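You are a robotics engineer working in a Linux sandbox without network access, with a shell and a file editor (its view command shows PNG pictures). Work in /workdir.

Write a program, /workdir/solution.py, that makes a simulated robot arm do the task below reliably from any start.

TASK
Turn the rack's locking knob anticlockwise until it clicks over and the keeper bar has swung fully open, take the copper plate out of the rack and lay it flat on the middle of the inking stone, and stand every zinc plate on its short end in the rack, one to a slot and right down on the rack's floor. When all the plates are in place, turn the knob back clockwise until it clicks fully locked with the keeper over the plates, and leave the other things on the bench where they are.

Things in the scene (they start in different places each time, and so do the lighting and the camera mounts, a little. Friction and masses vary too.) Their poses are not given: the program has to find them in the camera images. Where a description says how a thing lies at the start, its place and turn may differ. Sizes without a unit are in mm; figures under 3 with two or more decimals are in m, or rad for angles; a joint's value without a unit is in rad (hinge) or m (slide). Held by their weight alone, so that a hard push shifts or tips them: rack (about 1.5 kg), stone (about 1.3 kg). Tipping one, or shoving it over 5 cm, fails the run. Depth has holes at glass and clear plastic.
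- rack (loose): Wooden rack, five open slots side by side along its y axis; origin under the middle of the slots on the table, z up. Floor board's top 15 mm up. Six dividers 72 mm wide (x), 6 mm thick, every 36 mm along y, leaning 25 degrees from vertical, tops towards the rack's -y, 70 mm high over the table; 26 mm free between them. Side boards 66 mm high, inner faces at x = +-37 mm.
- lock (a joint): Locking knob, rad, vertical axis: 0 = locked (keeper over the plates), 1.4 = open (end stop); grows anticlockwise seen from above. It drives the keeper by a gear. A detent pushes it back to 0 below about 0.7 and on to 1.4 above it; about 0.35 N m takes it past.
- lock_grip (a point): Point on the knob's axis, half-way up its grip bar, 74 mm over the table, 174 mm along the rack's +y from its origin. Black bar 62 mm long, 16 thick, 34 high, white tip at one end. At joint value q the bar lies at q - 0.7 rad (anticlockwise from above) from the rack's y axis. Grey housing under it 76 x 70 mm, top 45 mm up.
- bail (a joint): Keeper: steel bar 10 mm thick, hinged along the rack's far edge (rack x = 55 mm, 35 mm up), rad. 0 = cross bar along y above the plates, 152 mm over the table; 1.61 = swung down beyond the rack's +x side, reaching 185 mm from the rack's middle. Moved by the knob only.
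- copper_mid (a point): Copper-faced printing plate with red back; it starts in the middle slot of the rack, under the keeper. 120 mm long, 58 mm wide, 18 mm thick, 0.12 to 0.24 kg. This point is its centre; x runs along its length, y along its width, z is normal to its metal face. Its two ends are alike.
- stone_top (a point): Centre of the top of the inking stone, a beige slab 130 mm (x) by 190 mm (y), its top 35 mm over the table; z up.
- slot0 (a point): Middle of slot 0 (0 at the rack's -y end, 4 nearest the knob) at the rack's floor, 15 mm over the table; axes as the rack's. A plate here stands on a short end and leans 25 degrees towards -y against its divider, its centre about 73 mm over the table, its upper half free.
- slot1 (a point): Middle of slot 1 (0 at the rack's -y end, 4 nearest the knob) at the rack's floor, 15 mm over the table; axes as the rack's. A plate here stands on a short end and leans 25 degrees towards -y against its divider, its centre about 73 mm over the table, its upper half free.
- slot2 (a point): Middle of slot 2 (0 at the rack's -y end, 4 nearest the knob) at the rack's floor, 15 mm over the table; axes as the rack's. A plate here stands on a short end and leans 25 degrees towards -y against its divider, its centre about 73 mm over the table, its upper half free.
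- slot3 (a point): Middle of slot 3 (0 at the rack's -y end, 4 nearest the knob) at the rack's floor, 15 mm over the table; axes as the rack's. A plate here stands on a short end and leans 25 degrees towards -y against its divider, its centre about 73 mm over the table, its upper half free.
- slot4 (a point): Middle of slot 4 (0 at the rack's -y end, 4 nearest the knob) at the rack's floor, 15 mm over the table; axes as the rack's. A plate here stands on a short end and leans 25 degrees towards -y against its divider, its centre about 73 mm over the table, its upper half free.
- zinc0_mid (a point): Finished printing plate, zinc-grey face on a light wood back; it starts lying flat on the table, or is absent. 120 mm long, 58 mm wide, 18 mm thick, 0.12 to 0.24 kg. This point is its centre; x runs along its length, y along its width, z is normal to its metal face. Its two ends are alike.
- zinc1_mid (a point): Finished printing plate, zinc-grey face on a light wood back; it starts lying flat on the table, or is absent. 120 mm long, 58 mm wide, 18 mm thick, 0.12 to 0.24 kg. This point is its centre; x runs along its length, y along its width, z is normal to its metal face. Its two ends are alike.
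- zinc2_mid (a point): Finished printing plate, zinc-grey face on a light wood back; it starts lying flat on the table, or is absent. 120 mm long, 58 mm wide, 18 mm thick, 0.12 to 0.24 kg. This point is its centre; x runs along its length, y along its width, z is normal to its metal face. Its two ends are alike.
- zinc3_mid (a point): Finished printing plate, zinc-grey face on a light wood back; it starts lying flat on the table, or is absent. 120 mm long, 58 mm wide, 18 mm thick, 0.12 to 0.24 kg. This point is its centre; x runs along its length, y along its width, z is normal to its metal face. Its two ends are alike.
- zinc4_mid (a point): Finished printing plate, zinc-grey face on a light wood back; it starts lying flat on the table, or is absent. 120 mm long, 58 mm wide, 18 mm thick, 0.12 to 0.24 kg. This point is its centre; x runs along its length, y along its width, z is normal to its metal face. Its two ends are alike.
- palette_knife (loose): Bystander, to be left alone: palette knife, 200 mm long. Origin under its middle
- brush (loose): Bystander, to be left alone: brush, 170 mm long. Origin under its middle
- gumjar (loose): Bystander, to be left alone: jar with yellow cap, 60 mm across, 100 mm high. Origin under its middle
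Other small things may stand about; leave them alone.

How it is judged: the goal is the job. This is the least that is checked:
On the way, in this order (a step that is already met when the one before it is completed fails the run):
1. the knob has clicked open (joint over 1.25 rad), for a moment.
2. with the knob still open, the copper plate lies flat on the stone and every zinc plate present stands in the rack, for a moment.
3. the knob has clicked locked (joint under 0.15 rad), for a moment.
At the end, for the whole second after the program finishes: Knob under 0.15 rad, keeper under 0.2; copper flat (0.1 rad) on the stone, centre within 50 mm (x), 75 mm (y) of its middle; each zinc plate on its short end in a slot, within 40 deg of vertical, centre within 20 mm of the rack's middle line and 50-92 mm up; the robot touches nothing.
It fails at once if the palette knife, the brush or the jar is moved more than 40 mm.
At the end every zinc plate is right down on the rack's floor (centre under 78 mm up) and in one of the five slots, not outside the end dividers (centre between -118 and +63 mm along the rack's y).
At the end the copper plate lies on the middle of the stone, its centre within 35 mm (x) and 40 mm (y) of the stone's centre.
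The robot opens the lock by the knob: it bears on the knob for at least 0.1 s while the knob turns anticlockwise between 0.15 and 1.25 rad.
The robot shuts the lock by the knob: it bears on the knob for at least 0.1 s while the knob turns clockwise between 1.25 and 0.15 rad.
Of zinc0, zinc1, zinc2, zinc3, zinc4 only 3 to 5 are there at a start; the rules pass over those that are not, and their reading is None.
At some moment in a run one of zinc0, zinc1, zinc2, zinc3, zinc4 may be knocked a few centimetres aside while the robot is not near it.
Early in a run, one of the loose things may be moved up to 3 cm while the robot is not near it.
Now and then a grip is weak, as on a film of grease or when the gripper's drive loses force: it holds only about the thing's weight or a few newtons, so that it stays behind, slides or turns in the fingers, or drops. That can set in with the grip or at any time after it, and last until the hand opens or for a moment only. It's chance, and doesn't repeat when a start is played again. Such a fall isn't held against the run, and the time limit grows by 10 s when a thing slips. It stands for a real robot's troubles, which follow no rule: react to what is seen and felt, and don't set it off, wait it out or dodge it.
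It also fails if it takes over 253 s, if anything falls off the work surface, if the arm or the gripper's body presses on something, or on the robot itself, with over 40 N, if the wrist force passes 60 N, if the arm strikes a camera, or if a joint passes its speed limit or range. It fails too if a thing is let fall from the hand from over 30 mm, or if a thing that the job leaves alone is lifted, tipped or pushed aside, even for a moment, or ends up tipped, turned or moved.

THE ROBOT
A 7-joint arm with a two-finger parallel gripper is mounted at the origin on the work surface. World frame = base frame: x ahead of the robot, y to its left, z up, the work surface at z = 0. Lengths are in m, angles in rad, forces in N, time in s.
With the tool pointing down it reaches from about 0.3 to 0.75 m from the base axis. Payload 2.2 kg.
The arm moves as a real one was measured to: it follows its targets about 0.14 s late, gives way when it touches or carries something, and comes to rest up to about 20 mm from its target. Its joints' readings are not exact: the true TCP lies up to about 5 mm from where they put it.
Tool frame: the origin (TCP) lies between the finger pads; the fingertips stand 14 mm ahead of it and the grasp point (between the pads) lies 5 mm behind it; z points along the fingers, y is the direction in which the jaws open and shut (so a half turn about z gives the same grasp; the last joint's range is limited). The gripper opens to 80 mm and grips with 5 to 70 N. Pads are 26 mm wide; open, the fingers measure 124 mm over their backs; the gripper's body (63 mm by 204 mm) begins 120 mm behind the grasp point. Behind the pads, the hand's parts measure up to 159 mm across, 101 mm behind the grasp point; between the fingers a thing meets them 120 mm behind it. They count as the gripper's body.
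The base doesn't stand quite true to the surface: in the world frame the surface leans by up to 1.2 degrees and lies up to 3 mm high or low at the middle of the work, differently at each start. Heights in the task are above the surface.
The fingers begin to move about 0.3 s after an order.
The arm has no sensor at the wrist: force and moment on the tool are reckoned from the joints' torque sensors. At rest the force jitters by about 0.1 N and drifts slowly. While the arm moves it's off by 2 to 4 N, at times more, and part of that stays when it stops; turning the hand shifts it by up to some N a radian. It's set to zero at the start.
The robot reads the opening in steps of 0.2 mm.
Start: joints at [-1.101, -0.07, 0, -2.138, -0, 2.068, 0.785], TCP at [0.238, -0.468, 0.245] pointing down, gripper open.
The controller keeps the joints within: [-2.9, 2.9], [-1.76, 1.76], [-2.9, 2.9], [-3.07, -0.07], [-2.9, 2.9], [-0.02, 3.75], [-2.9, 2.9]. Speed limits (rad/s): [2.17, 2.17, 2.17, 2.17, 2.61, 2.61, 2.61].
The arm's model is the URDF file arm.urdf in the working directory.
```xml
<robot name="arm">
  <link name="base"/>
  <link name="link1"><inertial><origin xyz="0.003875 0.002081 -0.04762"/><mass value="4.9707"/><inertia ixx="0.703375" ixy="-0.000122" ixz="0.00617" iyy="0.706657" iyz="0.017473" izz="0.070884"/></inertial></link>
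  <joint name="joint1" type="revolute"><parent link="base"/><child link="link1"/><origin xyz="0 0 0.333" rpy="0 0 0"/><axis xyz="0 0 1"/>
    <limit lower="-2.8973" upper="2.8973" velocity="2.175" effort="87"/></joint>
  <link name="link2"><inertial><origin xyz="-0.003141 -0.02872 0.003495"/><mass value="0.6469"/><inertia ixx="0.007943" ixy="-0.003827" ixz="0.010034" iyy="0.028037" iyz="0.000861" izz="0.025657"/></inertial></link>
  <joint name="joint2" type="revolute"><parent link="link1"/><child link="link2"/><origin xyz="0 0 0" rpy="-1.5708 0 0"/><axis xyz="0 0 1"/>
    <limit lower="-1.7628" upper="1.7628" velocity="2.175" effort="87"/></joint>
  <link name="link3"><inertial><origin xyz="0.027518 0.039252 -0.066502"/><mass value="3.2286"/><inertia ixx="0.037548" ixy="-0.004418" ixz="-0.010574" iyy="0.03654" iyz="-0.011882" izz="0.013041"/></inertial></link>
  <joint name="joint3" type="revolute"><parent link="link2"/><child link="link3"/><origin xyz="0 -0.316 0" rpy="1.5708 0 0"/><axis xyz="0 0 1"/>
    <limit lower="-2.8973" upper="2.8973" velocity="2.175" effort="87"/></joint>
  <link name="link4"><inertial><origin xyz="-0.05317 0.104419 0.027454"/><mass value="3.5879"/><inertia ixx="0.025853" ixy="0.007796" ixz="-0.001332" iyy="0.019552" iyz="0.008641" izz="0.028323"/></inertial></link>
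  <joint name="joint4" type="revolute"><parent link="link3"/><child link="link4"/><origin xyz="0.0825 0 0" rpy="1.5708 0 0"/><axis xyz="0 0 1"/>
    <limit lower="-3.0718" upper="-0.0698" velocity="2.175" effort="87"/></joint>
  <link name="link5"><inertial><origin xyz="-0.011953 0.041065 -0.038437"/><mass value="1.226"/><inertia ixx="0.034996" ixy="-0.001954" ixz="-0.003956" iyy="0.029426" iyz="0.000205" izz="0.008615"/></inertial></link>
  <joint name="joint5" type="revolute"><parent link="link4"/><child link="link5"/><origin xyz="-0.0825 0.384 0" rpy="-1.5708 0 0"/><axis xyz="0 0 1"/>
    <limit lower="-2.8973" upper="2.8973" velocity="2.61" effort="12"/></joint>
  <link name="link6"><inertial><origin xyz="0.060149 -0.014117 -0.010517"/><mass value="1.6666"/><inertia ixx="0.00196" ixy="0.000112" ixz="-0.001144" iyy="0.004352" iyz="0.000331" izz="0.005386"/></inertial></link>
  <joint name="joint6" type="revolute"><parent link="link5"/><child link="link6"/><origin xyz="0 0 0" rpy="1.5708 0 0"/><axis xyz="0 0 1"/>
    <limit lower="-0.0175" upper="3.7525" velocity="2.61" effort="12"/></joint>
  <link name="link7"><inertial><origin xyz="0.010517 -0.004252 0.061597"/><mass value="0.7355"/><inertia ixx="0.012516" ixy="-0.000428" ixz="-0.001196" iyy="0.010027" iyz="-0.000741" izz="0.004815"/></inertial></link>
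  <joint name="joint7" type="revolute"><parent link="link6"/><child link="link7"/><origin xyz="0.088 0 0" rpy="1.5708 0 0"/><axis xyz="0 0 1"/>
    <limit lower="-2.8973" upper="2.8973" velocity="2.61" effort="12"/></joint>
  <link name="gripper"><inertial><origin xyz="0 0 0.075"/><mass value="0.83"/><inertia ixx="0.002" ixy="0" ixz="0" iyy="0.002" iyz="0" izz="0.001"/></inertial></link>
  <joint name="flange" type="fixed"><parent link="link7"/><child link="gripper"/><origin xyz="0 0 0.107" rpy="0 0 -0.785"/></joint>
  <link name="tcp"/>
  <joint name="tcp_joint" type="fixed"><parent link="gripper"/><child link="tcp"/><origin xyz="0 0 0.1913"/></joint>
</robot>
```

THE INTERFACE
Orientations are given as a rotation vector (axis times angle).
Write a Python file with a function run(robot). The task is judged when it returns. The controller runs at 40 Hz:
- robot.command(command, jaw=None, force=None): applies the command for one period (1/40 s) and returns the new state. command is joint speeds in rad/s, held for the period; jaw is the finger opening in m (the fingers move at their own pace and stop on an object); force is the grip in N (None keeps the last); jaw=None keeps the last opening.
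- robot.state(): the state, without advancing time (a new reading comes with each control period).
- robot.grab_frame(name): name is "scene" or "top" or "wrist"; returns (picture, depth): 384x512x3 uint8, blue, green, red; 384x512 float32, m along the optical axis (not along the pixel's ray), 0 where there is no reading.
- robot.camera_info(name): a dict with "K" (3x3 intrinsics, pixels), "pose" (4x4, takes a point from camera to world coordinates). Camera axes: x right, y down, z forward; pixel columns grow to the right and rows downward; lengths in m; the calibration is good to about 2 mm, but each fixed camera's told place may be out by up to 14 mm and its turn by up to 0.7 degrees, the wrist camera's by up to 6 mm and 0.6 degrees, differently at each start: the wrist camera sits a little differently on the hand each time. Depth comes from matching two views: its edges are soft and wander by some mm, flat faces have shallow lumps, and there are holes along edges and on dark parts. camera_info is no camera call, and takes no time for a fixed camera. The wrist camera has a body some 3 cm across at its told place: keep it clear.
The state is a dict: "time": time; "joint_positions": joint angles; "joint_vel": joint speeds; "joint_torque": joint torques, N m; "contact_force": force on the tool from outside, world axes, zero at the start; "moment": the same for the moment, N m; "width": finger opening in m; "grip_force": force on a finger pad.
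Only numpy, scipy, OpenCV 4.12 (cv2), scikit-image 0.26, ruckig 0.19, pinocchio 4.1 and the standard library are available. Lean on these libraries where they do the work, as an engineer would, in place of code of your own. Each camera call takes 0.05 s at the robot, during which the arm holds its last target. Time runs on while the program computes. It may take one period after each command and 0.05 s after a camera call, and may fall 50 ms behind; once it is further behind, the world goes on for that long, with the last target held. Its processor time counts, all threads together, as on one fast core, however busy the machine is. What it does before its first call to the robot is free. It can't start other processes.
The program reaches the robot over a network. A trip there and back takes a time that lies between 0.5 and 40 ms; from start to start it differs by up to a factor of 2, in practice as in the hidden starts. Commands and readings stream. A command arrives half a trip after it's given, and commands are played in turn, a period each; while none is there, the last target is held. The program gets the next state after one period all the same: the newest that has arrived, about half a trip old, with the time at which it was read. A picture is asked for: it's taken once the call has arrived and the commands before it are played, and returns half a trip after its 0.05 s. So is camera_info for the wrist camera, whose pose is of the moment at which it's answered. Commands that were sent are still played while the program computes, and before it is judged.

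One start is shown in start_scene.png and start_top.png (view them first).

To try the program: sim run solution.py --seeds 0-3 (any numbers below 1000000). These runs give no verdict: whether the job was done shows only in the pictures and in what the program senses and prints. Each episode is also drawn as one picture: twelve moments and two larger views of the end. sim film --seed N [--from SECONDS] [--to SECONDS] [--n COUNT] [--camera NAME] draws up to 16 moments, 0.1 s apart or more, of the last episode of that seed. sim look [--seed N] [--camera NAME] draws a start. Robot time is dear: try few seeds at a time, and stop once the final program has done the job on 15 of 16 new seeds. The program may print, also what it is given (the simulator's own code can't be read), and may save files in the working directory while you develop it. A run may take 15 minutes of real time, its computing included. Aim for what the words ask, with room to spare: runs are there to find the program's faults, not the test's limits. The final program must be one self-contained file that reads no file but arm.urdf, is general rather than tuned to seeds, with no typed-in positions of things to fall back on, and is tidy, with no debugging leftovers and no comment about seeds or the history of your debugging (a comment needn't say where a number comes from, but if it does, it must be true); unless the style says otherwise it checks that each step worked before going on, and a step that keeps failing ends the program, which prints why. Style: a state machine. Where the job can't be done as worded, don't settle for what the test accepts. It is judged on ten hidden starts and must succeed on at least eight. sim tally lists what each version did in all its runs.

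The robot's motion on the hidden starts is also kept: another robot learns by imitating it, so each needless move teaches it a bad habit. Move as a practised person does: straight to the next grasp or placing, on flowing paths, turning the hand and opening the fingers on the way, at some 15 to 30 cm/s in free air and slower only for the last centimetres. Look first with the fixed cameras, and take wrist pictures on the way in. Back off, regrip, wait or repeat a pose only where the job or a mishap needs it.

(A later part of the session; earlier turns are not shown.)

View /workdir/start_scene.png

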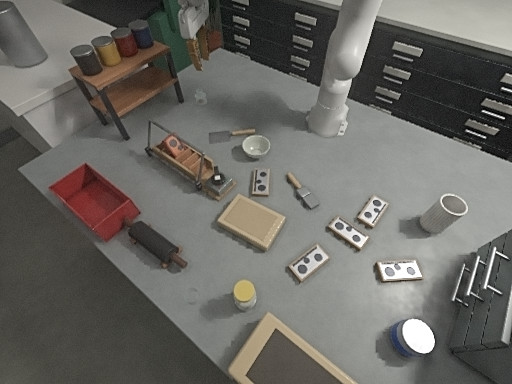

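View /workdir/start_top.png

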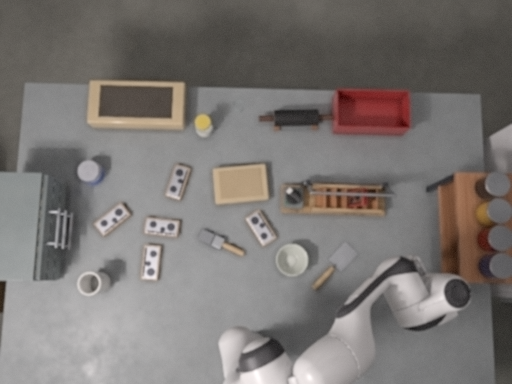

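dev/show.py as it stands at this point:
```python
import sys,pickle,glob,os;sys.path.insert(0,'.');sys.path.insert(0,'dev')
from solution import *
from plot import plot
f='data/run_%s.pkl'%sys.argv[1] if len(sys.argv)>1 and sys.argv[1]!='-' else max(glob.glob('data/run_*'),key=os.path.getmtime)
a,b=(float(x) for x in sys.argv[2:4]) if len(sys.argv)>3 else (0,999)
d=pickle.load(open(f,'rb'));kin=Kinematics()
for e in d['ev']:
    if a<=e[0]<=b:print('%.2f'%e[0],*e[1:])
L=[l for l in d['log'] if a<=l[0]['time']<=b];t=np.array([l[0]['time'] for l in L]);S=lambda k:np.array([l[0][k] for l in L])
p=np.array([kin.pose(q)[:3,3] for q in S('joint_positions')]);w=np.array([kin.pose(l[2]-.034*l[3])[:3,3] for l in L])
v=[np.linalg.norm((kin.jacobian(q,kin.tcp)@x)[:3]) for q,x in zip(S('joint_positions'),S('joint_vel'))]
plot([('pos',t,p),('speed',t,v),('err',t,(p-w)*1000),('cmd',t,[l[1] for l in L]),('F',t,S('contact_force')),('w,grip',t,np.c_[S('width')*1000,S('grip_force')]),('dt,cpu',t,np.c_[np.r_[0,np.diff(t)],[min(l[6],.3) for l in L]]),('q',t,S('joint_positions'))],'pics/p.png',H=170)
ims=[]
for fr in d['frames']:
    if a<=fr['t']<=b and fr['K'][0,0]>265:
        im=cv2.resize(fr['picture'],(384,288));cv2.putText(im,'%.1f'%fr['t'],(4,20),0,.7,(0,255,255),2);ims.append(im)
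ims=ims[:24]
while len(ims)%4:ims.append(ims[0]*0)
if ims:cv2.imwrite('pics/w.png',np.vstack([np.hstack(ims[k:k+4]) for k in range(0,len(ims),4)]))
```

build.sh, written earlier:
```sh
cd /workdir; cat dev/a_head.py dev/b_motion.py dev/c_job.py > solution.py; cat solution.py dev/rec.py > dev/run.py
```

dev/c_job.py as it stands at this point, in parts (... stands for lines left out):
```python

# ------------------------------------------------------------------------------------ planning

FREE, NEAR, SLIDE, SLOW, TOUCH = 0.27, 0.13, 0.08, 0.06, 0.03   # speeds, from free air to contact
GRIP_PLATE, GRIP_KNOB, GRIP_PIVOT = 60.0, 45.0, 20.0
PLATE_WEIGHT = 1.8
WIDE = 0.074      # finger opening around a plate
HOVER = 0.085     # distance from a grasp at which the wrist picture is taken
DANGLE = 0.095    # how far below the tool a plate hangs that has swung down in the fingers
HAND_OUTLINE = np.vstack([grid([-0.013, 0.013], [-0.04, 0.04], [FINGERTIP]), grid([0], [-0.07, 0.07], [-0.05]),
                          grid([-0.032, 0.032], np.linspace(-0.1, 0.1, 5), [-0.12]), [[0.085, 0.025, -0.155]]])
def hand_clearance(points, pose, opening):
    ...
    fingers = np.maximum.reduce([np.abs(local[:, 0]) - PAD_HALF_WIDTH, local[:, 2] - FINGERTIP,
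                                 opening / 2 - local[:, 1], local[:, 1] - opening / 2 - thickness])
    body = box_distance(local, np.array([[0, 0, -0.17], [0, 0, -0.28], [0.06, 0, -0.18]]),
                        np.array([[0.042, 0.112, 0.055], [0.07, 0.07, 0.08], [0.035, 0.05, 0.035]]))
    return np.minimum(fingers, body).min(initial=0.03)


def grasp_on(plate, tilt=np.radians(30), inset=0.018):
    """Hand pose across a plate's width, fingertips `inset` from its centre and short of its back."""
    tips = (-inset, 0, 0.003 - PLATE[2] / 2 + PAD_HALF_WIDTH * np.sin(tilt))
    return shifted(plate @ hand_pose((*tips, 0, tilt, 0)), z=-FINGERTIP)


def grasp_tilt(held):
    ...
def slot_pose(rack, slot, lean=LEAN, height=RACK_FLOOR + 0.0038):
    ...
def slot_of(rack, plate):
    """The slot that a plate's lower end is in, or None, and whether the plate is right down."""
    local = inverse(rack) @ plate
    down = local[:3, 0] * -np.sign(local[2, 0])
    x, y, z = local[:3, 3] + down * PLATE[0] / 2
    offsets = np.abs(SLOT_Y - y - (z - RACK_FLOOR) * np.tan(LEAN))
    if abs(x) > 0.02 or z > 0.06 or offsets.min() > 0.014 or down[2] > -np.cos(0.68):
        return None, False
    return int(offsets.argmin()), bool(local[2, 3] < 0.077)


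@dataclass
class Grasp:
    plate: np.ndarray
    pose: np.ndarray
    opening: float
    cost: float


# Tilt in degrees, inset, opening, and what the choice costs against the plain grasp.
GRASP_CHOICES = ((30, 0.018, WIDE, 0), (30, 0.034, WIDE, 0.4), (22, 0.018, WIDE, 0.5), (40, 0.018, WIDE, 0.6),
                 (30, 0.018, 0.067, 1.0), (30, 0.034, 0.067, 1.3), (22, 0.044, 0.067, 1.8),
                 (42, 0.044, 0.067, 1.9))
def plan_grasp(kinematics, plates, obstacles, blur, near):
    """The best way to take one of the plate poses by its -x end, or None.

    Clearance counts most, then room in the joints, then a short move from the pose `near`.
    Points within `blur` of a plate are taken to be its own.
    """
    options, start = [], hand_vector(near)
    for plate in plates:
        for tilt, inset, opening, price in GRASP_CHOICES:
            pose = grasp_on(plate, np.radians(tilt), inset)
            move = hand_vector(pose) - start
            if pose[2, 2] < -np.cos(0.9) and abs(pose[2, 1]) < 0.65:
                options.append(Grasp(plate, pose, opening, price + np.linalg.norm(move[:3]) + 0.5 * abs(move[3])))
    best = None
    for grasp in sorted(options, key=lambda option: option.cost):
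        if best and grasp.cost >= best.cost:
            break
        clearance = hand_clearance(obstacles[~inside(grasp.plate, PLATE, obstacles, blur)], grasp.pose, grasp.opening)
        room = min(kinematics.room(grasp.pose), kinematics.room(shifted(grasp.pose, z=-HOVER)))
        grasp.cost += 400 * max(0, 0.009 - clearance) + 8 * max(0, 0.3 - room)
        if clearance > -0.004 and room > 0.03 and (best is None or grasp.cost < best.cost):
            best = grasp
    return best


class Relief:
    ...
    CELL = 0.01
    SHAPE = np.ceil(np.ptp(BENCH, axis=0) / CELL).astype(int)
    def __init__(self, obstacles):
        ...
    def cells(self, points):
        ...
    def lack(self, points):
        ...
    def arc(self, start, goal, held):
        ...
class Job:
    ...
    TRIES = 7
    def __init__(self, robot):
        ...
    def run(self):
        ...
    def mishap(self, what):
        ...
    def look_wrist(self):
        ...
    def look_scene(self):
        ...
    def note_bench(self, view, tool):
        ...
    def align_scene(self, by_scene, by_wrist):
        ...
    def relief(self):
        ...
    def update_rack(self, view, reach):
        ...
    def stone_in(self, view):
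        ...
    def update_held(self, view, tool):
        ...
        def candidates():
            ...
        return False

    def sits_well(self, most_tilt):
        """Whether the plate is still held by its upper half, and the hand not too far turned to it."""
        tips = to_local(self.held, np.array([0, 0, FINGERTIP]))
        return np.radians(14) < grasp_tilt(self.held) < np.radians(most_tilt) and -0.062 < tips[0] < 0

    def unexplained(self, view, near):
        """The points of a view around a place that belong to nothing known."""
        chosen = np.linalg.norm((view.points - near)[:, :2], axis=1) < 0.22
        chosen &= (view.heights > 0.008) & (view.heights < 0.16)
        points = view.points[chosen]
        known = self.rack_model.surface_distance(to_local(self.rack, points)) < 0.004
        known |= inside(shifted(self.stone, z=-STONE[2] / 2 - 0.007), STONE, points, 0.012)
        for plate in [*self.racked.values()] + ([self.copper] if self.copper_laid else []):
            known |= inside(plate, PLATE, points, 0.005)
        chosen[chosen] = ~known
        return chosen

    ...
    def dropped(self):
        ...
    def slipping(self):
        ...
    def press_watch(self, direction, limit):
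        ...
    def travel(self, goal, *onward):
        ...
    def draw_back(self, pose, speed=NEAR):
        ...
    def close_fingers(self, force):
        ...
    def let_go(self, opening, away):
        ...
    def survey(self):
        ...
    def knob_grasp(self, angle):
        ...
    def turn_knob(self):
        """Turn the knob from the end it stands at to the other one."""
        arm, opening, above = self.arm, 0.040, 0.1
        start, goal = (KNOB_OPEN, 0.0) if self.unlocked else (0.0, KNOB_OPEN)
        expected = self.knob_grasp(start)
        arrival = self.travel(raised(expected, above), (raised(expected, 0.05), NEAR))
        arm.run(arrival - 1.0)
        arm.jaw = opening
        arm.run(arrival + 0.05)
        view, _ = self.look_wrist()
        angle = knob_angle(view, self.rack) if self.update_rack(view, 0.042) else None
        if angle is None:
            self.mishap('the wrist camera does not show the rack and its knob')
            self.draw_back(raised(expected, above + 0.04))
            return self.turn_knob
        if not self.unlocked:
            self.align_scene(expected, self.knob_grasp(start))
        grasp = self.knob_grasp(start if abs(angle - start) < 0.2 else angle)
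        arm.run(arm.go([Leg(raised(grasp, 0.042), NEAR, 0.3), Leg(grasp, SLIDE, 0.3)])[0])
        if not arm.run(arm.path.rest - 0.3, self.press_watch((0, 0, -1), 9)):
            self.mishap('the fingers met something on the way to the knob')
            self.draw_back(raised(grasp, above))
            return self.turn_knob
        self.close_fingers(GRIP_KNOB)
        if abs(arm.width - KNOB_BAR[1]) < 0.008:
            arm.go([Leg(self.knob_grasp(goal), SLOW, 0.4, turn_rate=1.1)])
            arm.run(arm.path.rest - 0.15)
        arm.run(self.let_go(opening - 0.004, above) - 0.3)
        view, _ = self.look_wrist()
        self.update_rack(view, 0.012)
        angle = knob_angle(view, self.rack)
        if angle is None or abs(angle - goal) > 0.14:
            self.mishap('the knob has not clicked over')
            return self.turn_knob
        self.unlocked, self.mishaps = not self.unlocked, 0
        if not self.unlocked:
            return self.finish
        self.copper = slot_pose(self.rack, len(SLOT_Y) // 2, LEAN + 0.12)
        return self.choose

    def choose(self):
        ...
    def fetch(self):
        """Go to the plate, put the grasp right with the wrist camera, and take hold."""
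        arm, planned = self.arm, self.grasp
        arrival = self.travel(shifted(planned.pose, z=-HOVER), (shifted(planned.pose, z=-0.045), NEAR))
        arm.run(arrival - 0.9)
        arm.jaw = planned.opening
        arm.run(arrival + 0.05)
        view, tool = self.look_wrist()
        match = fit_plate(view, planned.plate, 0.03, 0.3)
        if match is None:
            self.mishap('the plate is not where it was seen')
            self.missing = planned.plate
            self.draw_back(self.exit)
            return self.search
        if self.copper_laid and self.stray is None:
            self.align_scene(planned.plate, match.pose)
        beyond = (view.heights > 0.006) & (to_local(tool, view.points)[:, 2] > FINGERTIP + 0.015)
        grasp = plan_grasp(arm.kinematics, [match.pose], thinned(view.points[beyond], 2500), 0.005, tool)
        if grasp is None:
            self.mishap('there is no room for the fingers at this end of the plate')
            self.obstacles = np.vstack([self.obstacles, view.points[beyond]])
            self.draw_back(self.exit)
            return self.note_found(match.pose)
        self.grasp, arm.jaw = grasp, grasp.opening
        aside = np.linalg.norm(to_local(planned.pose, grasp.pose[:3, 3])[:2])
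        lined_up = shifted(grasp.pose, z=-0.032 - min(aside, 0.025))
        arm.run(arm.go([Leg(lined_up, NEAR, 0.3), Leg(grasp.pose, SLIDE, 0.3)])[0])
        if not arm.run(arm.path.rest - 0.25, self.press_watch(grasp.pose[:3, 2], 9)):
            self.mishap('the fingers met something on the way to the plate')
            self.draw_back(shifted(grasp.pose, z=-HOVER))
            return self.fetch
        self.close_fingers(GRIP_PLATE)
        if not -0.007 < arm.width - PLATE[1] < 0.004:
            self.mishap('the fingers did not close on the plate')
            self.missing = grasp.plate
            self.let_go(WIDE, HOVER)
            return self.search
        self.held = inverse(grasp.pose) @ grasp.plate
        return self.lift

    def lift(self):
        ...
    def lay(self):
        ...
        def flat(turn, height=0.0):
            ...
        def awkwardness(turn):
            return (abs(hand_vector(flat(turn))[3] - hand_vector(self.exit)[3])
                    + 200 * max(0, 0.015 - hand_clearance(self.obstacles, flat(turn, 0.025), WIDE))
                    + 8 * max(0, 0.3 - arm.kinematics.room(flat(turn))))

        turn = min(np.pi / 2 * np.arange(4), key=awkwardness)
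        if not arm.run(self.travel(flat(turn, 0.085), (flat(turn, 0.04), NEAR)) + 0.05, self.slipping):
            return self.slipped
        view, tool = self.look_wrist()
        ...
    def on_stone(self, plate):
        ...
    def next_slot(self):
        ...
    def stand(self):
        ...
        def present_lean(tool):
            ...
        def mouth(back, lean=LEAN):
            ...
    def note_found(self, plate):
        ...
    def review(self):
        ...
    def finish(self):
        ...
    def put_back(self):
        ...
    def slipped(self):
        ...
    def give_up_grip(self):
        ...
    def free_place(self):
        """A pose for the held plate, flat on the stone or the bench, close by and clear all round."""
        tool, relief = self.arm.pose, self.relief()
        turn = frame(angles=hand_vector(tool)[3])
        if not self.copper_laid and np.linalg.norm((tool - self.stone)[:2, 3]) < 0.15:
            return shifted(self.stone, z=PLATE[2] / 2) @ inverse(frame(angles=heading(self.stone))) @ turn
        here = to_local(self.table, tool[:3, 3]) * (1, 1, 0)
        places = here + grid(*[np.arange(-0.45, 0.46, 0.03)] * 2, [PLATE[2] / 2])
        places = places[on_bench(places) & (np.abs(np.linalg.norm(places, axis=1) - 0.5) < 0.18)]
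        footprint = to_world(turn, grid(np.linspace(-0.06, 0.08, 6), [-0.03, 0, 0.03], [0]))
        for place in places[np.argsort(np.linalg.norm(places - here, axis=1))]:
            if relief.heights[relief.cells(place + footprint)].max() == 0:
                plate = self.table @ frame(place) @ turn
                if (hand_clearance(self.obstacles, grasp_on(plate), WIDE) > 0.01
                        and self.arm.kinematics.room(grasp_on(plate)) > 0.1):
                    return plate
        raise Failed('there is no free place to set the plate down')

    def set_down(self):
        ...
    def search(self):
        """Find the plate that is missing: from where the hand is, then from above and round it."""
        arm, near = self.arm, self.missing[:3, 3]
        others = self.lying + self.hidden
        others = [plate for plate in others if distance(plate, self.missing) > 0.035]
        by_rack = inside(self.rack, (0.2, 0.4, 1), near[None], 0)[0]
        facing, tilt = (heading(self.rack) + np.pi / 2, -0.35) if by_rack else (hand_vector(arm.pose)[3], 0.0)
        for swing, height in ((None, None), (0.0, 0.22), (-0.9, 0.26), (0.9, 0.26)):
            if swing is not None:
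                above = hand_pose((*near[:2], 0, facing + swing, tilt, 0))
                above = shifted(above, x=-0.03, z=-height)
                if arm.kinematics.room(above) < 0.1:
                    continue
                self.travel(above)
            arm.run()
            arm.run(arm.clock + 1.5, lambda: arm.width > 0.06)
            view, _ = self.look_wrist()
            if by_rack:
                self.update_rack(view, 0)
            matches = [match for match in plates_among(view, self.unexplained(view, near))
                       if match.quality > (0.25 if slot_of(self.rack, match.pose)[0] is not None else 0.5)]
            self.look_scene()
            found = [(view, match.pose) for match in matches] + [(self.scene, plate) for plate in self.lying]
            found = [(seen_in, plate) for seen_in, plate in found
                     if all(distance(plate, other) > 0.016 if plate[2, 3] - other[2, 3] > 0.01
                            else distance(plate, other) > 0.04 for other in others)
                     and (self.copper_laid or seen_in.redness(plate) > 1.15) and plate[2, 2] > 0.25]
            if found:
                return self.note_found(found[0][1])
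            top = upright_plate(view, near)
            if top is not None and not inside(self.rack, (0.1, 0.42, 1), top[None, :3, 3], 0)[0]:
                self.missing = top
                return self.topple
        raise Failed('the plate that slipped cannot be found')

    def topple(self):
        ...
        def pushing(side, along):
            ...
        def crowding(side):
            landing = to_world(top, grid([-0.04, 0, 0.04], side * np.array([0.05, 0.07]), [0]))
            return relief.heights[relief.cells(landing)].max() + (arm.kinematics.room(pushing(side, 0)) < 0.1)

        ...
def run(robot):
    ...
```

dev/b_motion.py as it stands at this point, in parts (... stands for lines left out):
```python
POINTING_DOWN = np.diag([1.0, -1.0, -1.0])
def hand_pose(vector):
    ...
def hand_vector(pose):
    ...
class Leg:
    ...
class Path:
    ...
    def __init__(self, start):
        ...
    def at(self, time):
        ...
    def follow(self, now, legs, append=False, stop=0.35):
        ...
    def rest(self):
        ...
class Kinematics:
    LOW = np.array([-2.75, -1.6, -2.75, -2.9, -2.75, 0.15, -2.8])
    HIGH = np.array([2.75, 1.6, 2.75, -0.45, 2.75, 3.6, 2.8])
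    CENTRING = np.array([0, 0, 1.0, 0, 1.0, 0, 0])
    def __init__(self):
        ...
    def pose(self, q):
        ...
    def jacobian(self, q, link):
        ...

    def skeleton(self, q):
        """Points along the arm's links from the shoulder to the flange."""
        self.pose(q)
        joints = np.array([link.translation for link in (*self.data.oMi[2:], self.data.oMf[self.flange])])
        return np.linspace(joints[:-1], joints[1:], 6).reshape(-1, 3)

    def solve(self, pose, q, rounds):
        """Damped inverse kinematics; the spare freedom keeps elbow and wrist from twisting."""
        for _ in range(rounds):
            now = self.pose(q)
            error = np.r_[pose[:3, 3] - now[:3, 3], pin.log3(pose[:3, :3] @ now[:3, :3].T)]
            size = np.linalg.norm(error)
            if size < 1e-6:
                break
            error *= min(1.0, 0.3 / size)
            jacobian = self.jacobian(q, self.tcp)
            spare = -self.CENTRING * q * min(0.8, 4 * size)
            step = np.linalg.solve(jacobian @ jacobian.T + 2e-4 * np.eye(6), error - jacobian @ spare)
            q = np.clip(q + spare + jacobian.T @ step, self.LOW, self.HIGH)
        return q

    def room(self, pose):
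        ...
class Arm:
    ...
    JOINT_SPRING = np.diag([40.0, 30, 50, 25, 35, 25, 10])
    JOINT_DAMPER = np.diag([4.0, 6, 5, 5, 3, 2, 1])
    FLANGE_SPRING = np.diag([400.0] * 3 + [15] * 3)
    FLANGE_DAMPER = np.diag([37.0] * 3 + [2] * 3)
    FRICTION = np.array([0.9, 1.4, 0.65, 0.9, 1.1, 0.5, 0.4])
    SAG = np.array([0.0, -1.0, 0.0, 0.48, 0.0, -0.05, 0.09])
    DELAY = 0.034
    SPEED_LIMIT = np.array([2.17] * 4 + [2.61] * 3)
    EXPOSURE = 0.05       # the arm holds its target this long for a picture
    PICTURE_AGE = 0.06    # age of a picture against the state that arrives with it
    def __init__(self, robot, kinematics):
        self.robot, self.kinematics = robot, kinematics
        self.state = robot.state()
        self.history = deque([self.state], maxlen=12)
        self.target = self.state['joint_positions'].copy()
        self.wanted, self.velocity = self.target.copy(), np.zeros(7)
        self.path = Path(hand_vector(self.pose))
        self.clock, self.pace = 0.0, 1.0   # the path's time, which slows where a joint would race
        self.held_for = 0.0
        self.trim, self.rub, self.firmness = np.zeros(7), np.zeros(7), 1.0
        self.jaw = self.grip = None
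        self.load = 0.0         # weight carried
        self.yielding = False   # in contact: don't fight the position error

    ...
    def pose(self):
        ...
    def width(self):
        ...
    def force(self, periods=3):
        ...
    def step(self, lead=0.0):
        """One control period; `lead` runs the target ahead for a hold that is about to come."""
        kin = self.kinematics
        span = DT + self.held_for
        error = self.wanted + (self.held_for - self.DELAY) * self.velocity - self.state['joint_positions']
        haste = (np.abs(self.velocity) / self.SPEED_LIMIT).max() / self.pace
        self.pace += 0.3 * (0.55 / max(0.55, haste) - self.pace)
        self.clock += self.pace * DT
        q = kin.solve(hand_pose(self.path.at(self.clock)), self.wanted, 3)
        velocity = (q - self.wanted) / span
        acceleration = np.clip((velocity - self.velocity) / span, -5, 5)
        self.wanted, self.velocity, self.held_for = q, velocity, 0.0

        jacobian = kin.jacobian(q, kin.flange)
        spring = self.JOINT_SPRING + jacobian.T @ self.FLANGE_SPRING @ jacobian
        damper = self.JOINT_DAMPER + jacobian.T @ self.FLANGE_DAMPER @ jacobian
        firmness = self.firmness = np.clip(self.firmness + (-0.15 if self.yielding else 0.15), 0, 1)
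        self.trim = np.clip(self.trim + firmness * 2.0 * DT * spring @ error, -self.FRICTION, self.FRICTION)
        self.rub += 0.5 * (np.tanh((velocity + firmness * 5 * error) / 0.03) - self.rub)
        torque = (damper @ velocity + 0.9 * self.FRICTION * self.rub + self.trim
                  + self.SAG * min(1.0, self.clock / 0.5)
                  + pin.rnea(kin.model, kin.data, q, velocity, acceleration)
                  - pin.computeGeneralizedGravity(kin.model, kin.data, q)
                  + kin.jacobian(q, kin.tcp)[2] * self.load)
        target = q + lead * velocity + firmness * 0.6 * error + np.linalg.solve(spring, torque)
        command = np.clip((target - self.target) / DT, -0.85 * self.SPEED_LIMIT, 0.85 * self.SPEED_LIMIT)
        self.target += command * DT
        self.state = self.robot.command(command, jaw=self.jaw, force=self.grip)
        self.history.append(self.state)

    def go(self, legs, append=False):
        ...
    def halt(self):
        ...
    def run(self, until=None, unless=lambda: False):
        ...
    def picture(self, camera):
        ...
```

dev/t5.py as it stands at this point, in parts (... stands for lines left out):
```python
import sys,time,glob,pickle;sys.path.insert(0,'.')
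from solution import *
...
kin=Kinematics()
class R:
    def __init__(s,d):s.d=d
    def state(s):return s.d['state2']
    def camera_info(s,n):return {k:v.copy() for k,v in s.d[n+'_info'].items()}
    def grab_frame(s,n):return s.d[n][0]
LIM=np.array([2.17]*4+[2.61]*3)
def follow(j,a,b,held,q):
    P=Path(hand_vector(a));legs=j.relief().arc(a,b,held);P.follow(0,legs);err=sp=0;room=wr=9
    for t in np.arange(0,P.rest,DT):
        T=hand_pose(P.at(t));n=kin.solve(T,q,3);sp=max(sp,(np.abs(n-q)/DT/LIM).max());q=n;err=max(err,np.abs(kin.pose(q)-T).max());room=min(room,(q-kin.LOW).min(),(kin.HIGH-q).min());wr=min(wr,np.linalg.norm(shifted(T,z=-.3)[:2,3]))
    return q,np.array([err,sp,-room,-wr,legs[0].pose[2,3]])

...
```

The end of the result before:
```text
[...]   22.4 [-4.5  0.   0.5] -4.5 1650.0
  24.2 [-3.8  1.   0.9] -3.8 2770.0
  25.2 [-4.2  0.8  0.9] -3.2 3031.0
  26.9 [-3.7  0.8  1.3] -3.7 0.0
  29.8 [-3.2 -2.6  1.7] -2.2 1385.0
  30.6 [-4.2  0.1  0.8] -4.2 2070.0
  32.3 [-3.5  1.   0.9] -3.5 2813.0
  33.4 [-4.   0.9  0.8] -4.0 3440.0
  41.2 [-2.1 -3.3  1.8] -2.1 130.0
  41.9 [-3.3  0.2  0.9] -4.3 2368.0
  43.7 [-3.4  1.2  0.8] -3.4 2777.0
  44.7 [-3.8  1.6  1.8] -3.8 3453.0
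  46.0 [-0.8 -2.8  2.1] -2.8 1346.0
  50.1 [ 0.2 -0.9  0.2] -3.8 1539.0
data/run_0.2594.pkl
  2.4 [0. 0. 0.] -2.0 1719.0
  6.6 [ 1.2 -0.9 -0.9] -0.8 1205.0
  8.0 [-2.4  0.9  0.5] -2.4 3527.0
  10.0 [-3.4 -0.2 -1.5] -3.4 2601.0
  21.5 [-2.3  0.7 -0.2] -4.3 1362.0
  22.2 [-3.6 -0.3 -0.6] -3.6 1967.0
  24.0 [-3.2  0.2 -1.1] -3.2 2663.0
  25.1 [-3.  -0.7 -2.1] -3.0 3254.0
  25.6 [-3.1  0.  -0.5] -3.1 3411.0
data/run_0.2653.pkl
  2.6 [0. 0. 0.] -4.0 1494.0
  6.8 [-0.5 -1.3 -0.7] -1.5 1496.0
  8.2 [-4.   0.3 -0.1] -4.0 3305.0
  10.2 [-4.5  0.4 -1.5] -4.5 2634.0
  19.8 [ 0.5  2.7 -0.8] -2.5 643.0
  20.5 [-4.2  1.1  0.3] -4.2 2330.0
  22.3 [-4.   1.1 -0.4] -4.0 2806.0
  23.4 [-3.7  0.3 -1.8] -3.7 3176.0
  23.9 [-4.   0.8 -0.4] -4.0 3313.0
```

```bash
cd /workdir; python - <<'E'
p='dev/c_job.py';s=open(p).read()
s=s.replace("def unexplained(self, view, near):","def unexplained(self, view, tool, near):")
s=s.replace("        chosen &= (view.heights > 0.008) & (view.heights < 0.16)\n","        chosen &= (view.heights > 0.008) & (view.heights < 0.16) & beyond_fingers(tool, view.points)\n")
s=s.replace("(to_local(tool, view.points)[:, 2] > FINGERTIP + 0.015)","beyond_fingers(tool, view.points)")
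s=s.replace('''def grasp_on(''','''def beyond_fingers(tool, points):
    return to_local(tool, points)[:, 2] > FINGERTIP + 0.015


def grasp_on(''')
s=s.replace('''            view, _ = self.look_wrist()
            if by_rack:''','''            view, tool = self.look_wrist()
            if by_rack:''').replace("self.unexplained(view, near)","self.unexplained(view, tool, near)")
open(p,'w').write(s)
E
sh dev/build.sh; rm data/run_*; time sim run dev/run.py --seeds 1-4
```

```text
seed 1: ran (51.86 s, 1.41 s of it while the program computed)
  peaks (forces smoothed over 0.04 s; joint_speed as a share of its limit): {'wrist_N': 5.72, 'joint_speed': 0.57}
  printed:
    0.2653 zinc 3 racked [2, 3, 4] survey@0 turn_knob@1 choose@7 fetch@7 lift@10 lay@11 choose@15 fetch@15 lift@18 stand@18 choose@24 fetch@24 lift@28 stand@29 choose@34 fetch@34 lift@38 stand@39 choose@44 review@44 turn_knob@44 finish@50
seed 2: ran (53.15 s, 1.29 s of it while the program computed)
  peaks (forces smoothed over 0.04 s; joint_speed as a share of its limit): {'wrist_N': 4.79, 'joint_speed': 0.5}
  printed:
    0.2481 zinc 3 racked [2, 3, 4] survey@0 turn_knob@1 choose@7 fetch@7 lift@10 lay@11 choose@15 fetch@15 lift@17 stand@18 choose@23 fetch@23 lift@27 stand@27 choose@33 fetch@33 lift@38 stand@39 choose@46 review@46 turn_knob@46 finish@51
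seed 3: ran (51.83 s, 1.85 s of it while the program computed)
  peaks (forces smoothed over 0.04 s; joint_speed as a share of its limit): {'wrist_N': 6.48, 'joint_speed': 0.65}
  printed:
    0.2312 zinc 3 racked [2, 3, 4] survey@0 turn_knob@1 choose@8 fetch@8 lift@10 lay@11 choose@15 fetch@15 lift@19 stand@19 choose@25 fetch@25 lift@29 stand@29 choose@34 fetch@34 lift@38 stand@38 choose@44 review@44 turn_knob@44 finish@50
seed 4: ran (66.1 s, 1.17 s of it while the program computed)
  peaks (forces smoothed over 0.04 s; joint_speed as a share of its limit): {'wrist_N': 8.98, 'joint_speed': 0.76}
  printed:
    0.2594 zinc 4 racked [1, 2, 3, 4] survey@0 turn_knob@1 choose@7 fetch@7 lift@10 lay@10 choose@15 fetch@15 lift@18 stand@19 choose@26 fetch@26 lift@30 stand@30 choose@36 fetch@36 lift@41 stand@42 choose@48 fetch@48 lift@52 stand@53 choose@59 review@59 turn_knob@59 finish@64
seed 1 drawn, picture: /workdir/pics/film_37_1.png
seed 2 drawn, picture: /workdir/pics/film_37_2.png
seed 3 drawn, picture: /workdir/pics/film_37_3.png
seed 4 drawn, picture: /workdir/pics/film_37_4.png
4 run

real	2m51.829s
user	0m0.065s
sys	0m0.074s
```

```bash
cd /workdir; python dev/show.py 0.2594 25 66 | grep -v -e update_held
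```

View /workdir/pics/p.png

View /workdir/pics/film_37_4.png

```text
25.77 fit_plate d=[3.6, -0.0, -0.1] cover 0.56 gaps 0.03 spill 0.01 rackframe [0.0, -65.2, 68.1] nz 32.2
25.77 STATE choose
25.77 plan_grasp cost 1.16 open 0.074 vec [0.499 0.118 0.021 2.896 0.541 0.008]
25.77 STATE fetch
28.52 fit_plate d=[-6.1, 1.2, 5.6] cover 0.90 gaps 0.05 spill 0.00 rackframe [-168.5, 486.9, 9.2] nz 89.7
28.52 plan_grasp cost 0.09 open 0.074 vec [0.505 0.116 0.027 2.912 0.522 0.006]
29.82 STATE lift
30.36 fit_plate d=[1.7, -0.0, -1.5] cover 0.89 gaps 0.05 spill 0.00 rackframe [-170.3, 486.4, 44.1] nz 89.5
30.36 STATE stand
32.40 fit d=[2.2, -0.2, 1.1] yaw -0.000
32.40 fit_plate d=[0.0, -0.0, 0.2] cover 0.88 gaps 0.03 spill 0.00 rackframe [-49.4, 98.8, 174.6] nz 43.7
33.17 fit d=[-2.9, -0.4, -0.4] yaw 0.007
33.17 fit_plate d=[0.0, -0.0, 0.0] cover 0.89 gaps 0.04 spill 0.00 rackframe [1.8, -65.6, 166.9] nz 24.7
35.03 fit d=[1.0, 0.7, -0.5] yaw -0.006
35.03 fit_plate d=[1.3, -0.0, 0.2] cover 0.57 gaps 0.01 spill 0.01 rackframe [-0.4, -27.5, 72.3] nz 24.9
36.07 fit_plate d=[2.3, -0.0, 0.8] cover 0.57 gaps 0.02 spill 0.01 rackframe [0.0, -29.0, 69.7] nz 32.0
36.07 STATE choose
36.07 plan_grasp cost 1.87 open 0.074 vec [ 0.341  0.32   0.024  3.85   0.539 -0.011]
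36.07 STATE fetch
39.65 fit_plate d=[-4.9, -4.8, 4.4] cover 0.90 gaps 0.05 spill 0.00 rackframe [-373.1, 625.5, 8.7] nz 89.7
39.65 plan_grasp cost 0.09 open 0.074 vec [ 0.341  0.327  0.029  3.862  0.525 -0.006]
40.98 STATE lift
41.51 fit_plate d=[-0.1, 0.0, -1.3] cover 0.90 gaps 0.05 spill 0.00 rackframe [-372.3, 625.1, 43.9] nz 89.6
41.51 STATE stand
44.39 fit d=[0.1, 3.3, 0.5] yaw 0.003
44.39 fit_plate d=[1.2, -0.0, 0.2] cover 0.89 gaps 0.03 spill 0.00 rackframe [-79.5, 113.4, 179.6] nz 38.6
45.15 fit d=[-1.5, -3.5, 0.7] yaw 0.002
45.15 fit_plate d=[0.0, -0.0, 0.1] cover 0.89 gaps 0.04 spill 0.00 rackframe [1.2, -27.2, 165.1] nz 24.8
46.98 fit d=[2.0, 0.5, -1.1] yaw -0.004
46.98 fit_plate d=[1.2, -0.0, 0.1] cover 0.57 gaps 0.01 spill 0.01 rackframe [-1.6, 8.6, 71.7] nz 24.8
48.02 fit_plate d=[2.1, 2.1, 0.7] cover 0.57 gaps 0.02 spill 0.01 rackframe [-2.1, 6.7, 69.8] nz 32.3
48.02 STATE choose
48.02 plan_grasp cost 2.99 open 0.074 vec [0.577 0.289 0.02  0.36  0.506 0.005]
48.02 STATE fetch
50.78 fit_plate d=[-7.1, 1.7, 6.9] cover 0.90 gaps 0.05 spill 0.00 rackframe [-108.2, 686.9, 10.6] nz 89.5
50.78 plan_grasp cost 2.09 open 0.074 vec [ 0.571  0.287  0.026  0.408  0.515 -0.001]
52.08 STATE lift
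52.62 fit_plate d=[-0.0, 0.0, 1.1] cover 0.89 gaps 0.06 spill 0.01 rackframe [-107.8, 687.2, 51.0] nz 89.4
52.62 STATE stand
54.87 fit d=[3.3, 0.3, 0.6] yaw 0.011
54.87 fit_plate d=[-0.0, 0.0, 0.1] cover 0.89 gaps 0.04 spill 0.00 rackframe [-34.2, 192.7, 176.6] nz 42.2
55.62 fit d=[-3.7, -0.2, 0.5] yaw -0.004
55.62 fit_plate d=[0.0, 0.0, 0.1] cover 0.89 gaps 0.04 spill 0.00 rackframe [3.1, 6.5, 166.1] nz 25.0
57.48 fit d=[1.1, 0.2, -1.0] yaw -0.005
57.48 fit_plate d=[1.2, 0.0, 0.1] cover 0.57 gaps 0.01 spill 0.02 rackframe [-0.9, 45.0, 72.2] nz 24.8
58.52 fit_plate d=[2.1, 2.1, -0.6] cover 0.57 gaps 0.03 spill 0.05 rackframe [-2.1, 41.6, 69.1] nz 32.1
58.52 STATE choose
58.52 STATE review
58.52 STATE turn_knob
60.01 fit d=[1.9, -2.6, 2.1] yaw -0.004
60.01 knob_angle 1.385
64.22 fit d=[-1.9, 1.8, -1.9] yaw 0.011
64.22 knob_angle -1.1102230246251565e-16
64.22 STATE finish
```

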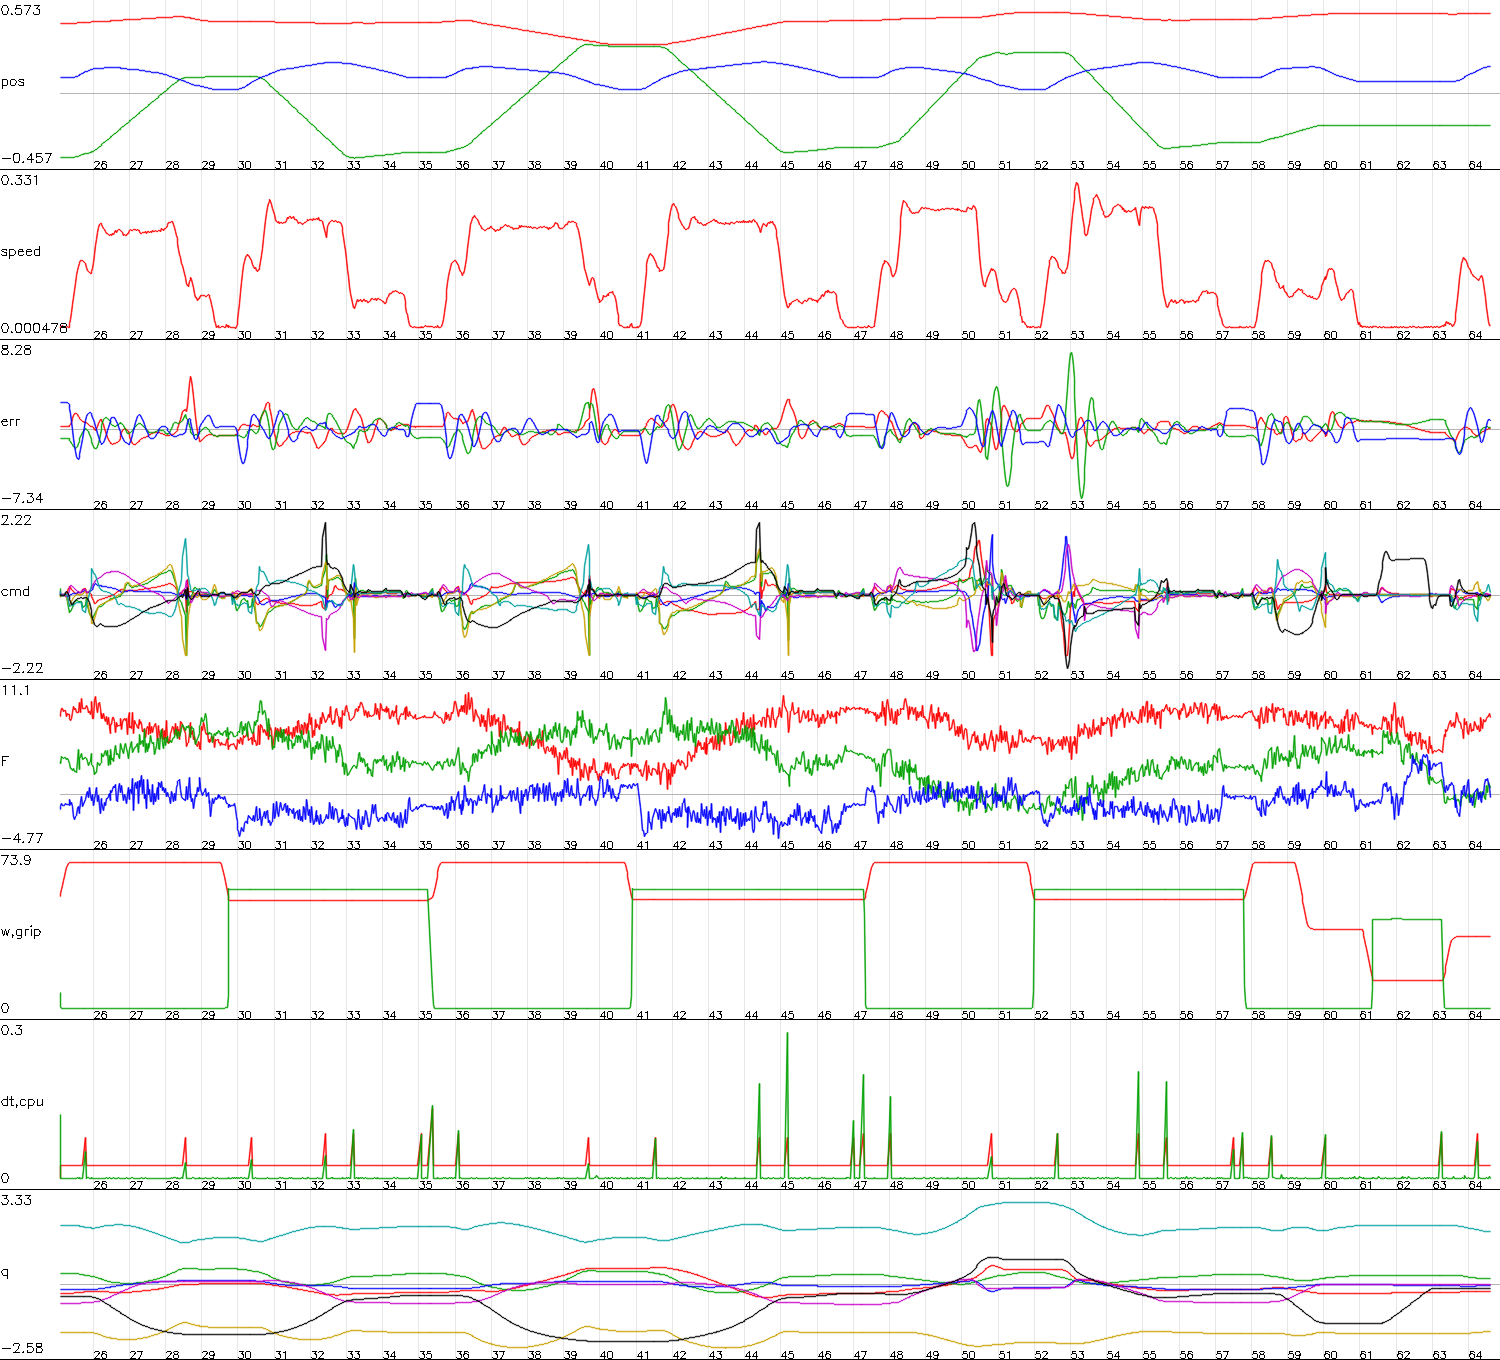

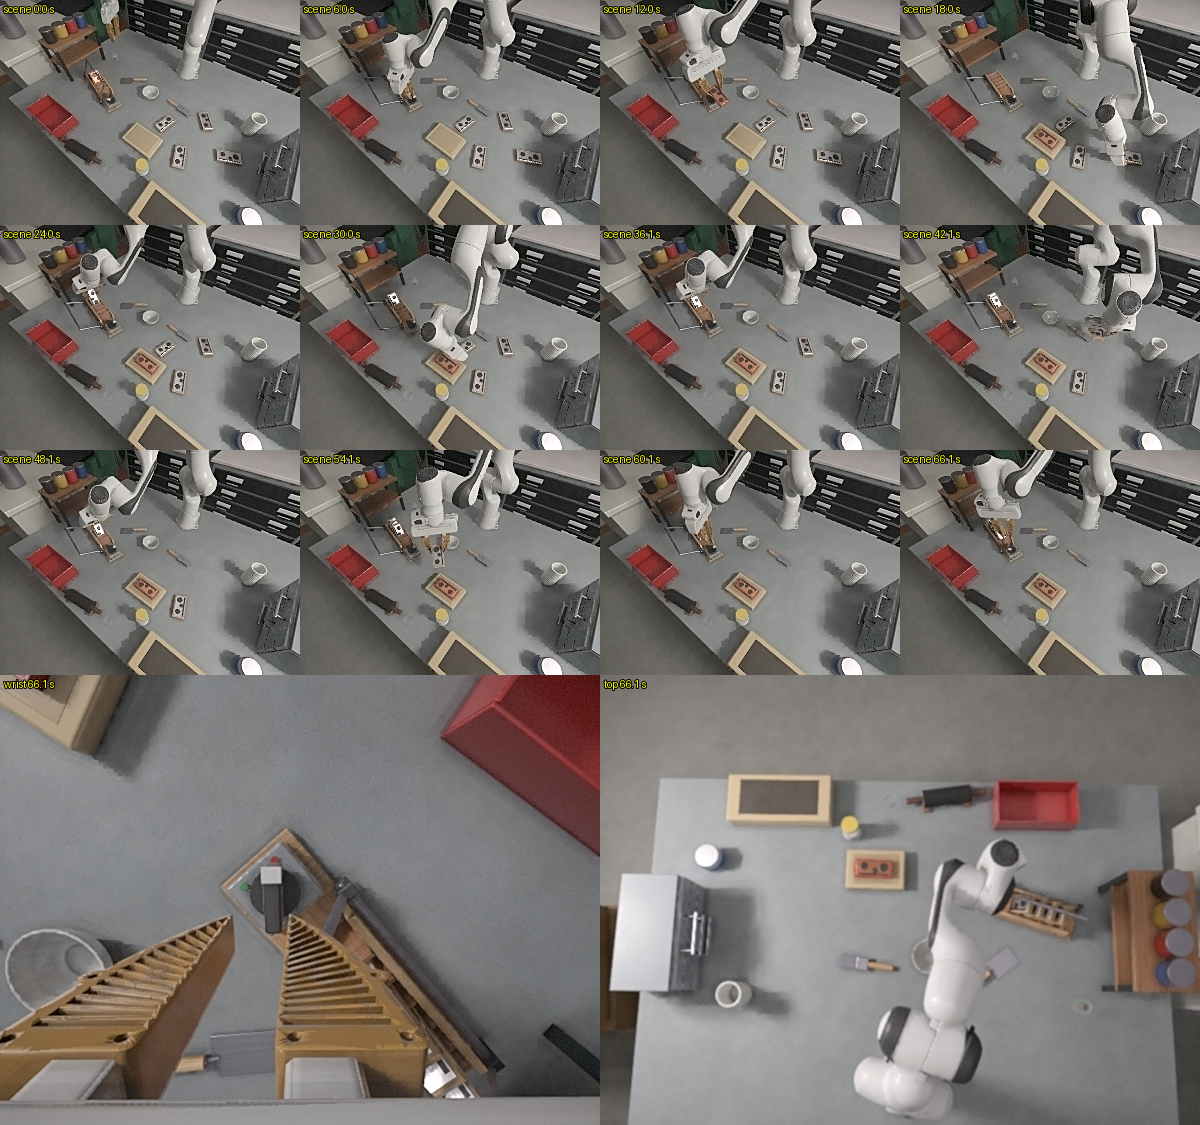

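```bash
cd /workdir; python - <<'E'
p='dev/b_motion.py';s=open(p).read()
a=s.index("    def solve(");b=s.index("class Arm")
s=s[:a]+'''    def solve(self, pose, q, rounds, give):
        """Damped inverse kinematics; the spare freedom keeps elbow and wrist from twisting.

        `give` lets the hand's turn lag near a singular pose rather than make the joints race.
        """
        damping = np.diag([1e-4] * 3 + [give] * 3)
        for _ in range(rounds):
            now = self.pose(q)
            error = np.r_[pose[:3, 3] - now[:3, 3], pin.log3(pose[:3, :3] @ now[:3, :3].T)]
            size = np.linalg.norm(error)
            if size < 1e-6:
                break
            jacobian = self.jacobian(q, self.tcp)
            spare = np.linalg.svd(jacobian)[2][-1]
            step = jacobian.T @ np.linalg.solve(jacobian @ jacobian.T + damping, error * min(1.0, 0.3 / size))
            step -= spare * (spare @ (self.CENTRING * q)) * min(0.3, 2 * size)
            q = np.clip(q + step, self.LOW, self.HIGH)
        return q

    def strain(self, pose):
        """0 for an easy tool pose, more near joint limits or a stretched wrist, inf out of reach."""
        vector = hand_vector(pose)
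        bearing = np.arctan2(vector[1], vector[0])
        upright = np.array([bearing, 0.2, 0, -2.1, 0, 2.3, np.pi / 4 + bearing - vector[3]])
        q = self.solve(pose, upright, 16, 1e-3)
        room = min((q - self.LOW).min(), (self.HIGH - q).min())
        if room < 0.03 or np.abs(self.pose(q) - pose).max() > 0.005:
            return np.inf
        return 8 * max(0, 0.3 - room) + 6 * max(0, q[5] - 2.85)


'''+s[b:]
s=s.replace("self.wanted, 3)","self.wanted, 2, 0.12)")
s=s.replace("        acceleration = np.clip((velocity - self.velocity) / span, -5, 5)\n","        self.acceleration += 0.6 * (np.clip((velocity - self.velocity) / span, -4, 4) - self.acceleration)\n").replace("q, velocity, acceleration)","q, velocity, self.acceleration)")
s=s.replace("self.wanted, self.velocity = self.target.copy(), np.zeros(7)","self.wanted, self.velocity, self.acceleration = self.target.copy(), np.zeros(7), np.zeros(7)")
open(p,'w').write(s)
p='dev/c_job.py';s=open(p).read()
s=s.replace('''        room = min(kinematics.room(grasp.pose), kinematics.room(shifted(grasp.pose, z=-HOVER)))
        grasp.cost += 400 * max(0, 0.009 - clearance) + 8 * max(0, 0.3 - room)
        if clearance > -0.004 and room > 0.03 and (best is None or grasp.cost < best.cost):
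''','''        grasp.cost += 400 * max(0, 0.009 - clearance)
        grasp.cost += max(kinematics.strain(grasp.pose), kinematics.strain(shifted(grasp.pose, z=-HOVER)))
        if clearance > -0.004 and grasp.cost < (best.cost if best else np.inf):
''')
s=s.replace("8 * max(0, 0.3 - arm.kinematics.room(flat(turn))))","arm.kinematics.strain(flat(turn)))")
s=s.replace("self.arm.kinematics.room(grasp_on(plate)) > 0.1","self.arm.kinematics.strain(grasp_on(plate)) < 2")
s=s.replace("arm.kinematics.room(above) < 0.1","arm.kinematics.strain(above) > 2")
s=s.replace("(arm.kinematics.room(pushing(side, 0)) < 0.1)","(arm.kinematics.strain(pushing(side, 0)) > 2)")
s=s.replace("                 (42, 0.044, 0.067, 1.9))","                 (42, 0.044, 0.067, 1.9), (15, 0.018, WIDE, 1.1))")
s=s.replace("np.radians(14) < grasp_tilt","np.radians(10) < grasp_tilt")
s=s.replace("0.27, 0.13, 0.08, 0.06, 0.03","0.27, 0.13, 0.09, 0.065, 0.03")
s=s.replace("hand_vector(pose) - start\n","hand_vector(pose) - start\n").replace("0.5 * abs(move[3])))","0.5 * np.abs(move[3:]).sum()))")
open(p,'w').write(s)
s=open('dev/t5.py').read()
s=s[:s.index("def follow")]+'''
def follow(j,a,legs,q):
    P=Path(hand_vector(a));P.follow(0,legs);ep=eo=sp=0
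    for t in np.arange(0,P.rest,DT):
        T=hand_pose(P.at(t));n=kin.solve(T,q,2,GIVE);sp=max(sp,(np.abs(n-q)/DT/LIM).max());q=n;C=kin.pose(q);ep=max(ep,distance(C,T));e=np.linalg.norm(pin.log3(C[:3,:3]@T[:3,:3].T));eo=max(eo,e)
    return q,np.array([ep*1000,sp,np.degrees(eo),np.degrees(e)])
J=[]
for f in sorted(glob.glob('data/cap_*.pkl')):
    j=Job(R(pickle.load(open(f,'rb'))));j.survey();j.unlocked=True;o=j.obstacles
    j.obstacles=o=o[~(inside(j.rack,(.2,.52,.4),o,0)&(o[:,2]>.09))];J.append(j)
for GIVE in [.03,.12,.3]:
  M=[];Q=[];TT=[]
  for j in J:
    o=j.obstacles;sp=slot_pose(j.rack,3,LEAN,.06)
    h=grasp_on(sp);q=kin.solve(h,np.array([-.5,.2,0,-2.1,0,2.3,-1.]),40,1e-3)
    for p in j.lying:
        g=plan_grasp(kin,[p,end_for_end(p)],o,.011,j.knob_grasp(.7));held=inverse(g.pose)@g.plate;TT.append(round(np.degrees(grasp_tilt(held))));r=j.relief()
        q,a=follow(j,h,[Leg(shifted(h,z=-.075),NEAR)]+r.arc(shifted(h,z=-.075),shifted(g.pose,z=-HOVER),None)+[Leg(g.pose,.1,.6)],q);Q.append(q);h=sp@inverse(held)
        q,b=follow(j,g.pose,[Leg(raised(g.pose,.085),.14)]+r.arc(raised(g.pose,.085),shifted(sp,x=-.062)@inverse(held),held)+[Leg(h,SLOW,.6)],q);M.append(np.maximum(a,b));Q.append(q)
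  M=np.array(M);print(GIVE,np.sort(M,0)[-7:].T,np.abs(Q).max(0),np.unique(TT,return_counts=True))
'''
open('dev/t5.py','w').write(s)
E
sh dev/build.sh;OMP_NUM_THREADS=1 python dev/t5.py
```

```text
0.03 [[0.009 0.01  0.01  0.011 0.011 0.021 0.022]
 [0.712 0.715 0.725 0.748 0.786 0.825 1.113]
 [0.053 0.055 0.069 0.079 0.087 0.092 0.18 ]
 [0.    0.    0.    0.    0.    0.    0.001]] [0.923 1.007 0.368 2.691 2.036 2.976 2.601] (array([15, 22, 30, 40]), array([13,  5, 82,  1]))
0.12 [[0.02  0.021 0.023 0.024 0.025 0.036 0.037]
 [0.699 0.711 0.73  0.73  0.753 0.804 1.109]
 [0.388 0.413 0.447 0.495 0.506 0.522 1.125]
 [0.003 0.003 0.003 0.003 0.005 0.006 0.052]] [0.947 1.005 0.371 2.691 2.036 2.974 2.605] (array([15, 22, 30, 40]), array([13,  5, 82,  1]))
0.3 [[0.029 0.03  0.032 0.038 0.038 0.045 0.052]
 [0.685 0.701 0.706 0.729 0.758 0.764 1.079]
 [1.182 1.201 1.275 1.282 1.446 1.455 3.048]
 [0.034 0.038 0.043 0.046 0.062 0.071 0.352]] [1.023 1.004 0.379 2.69  2.035 2.971 2.614] (array([15, 22, 30, 40]), array([13,  5, 82,  1]))
```

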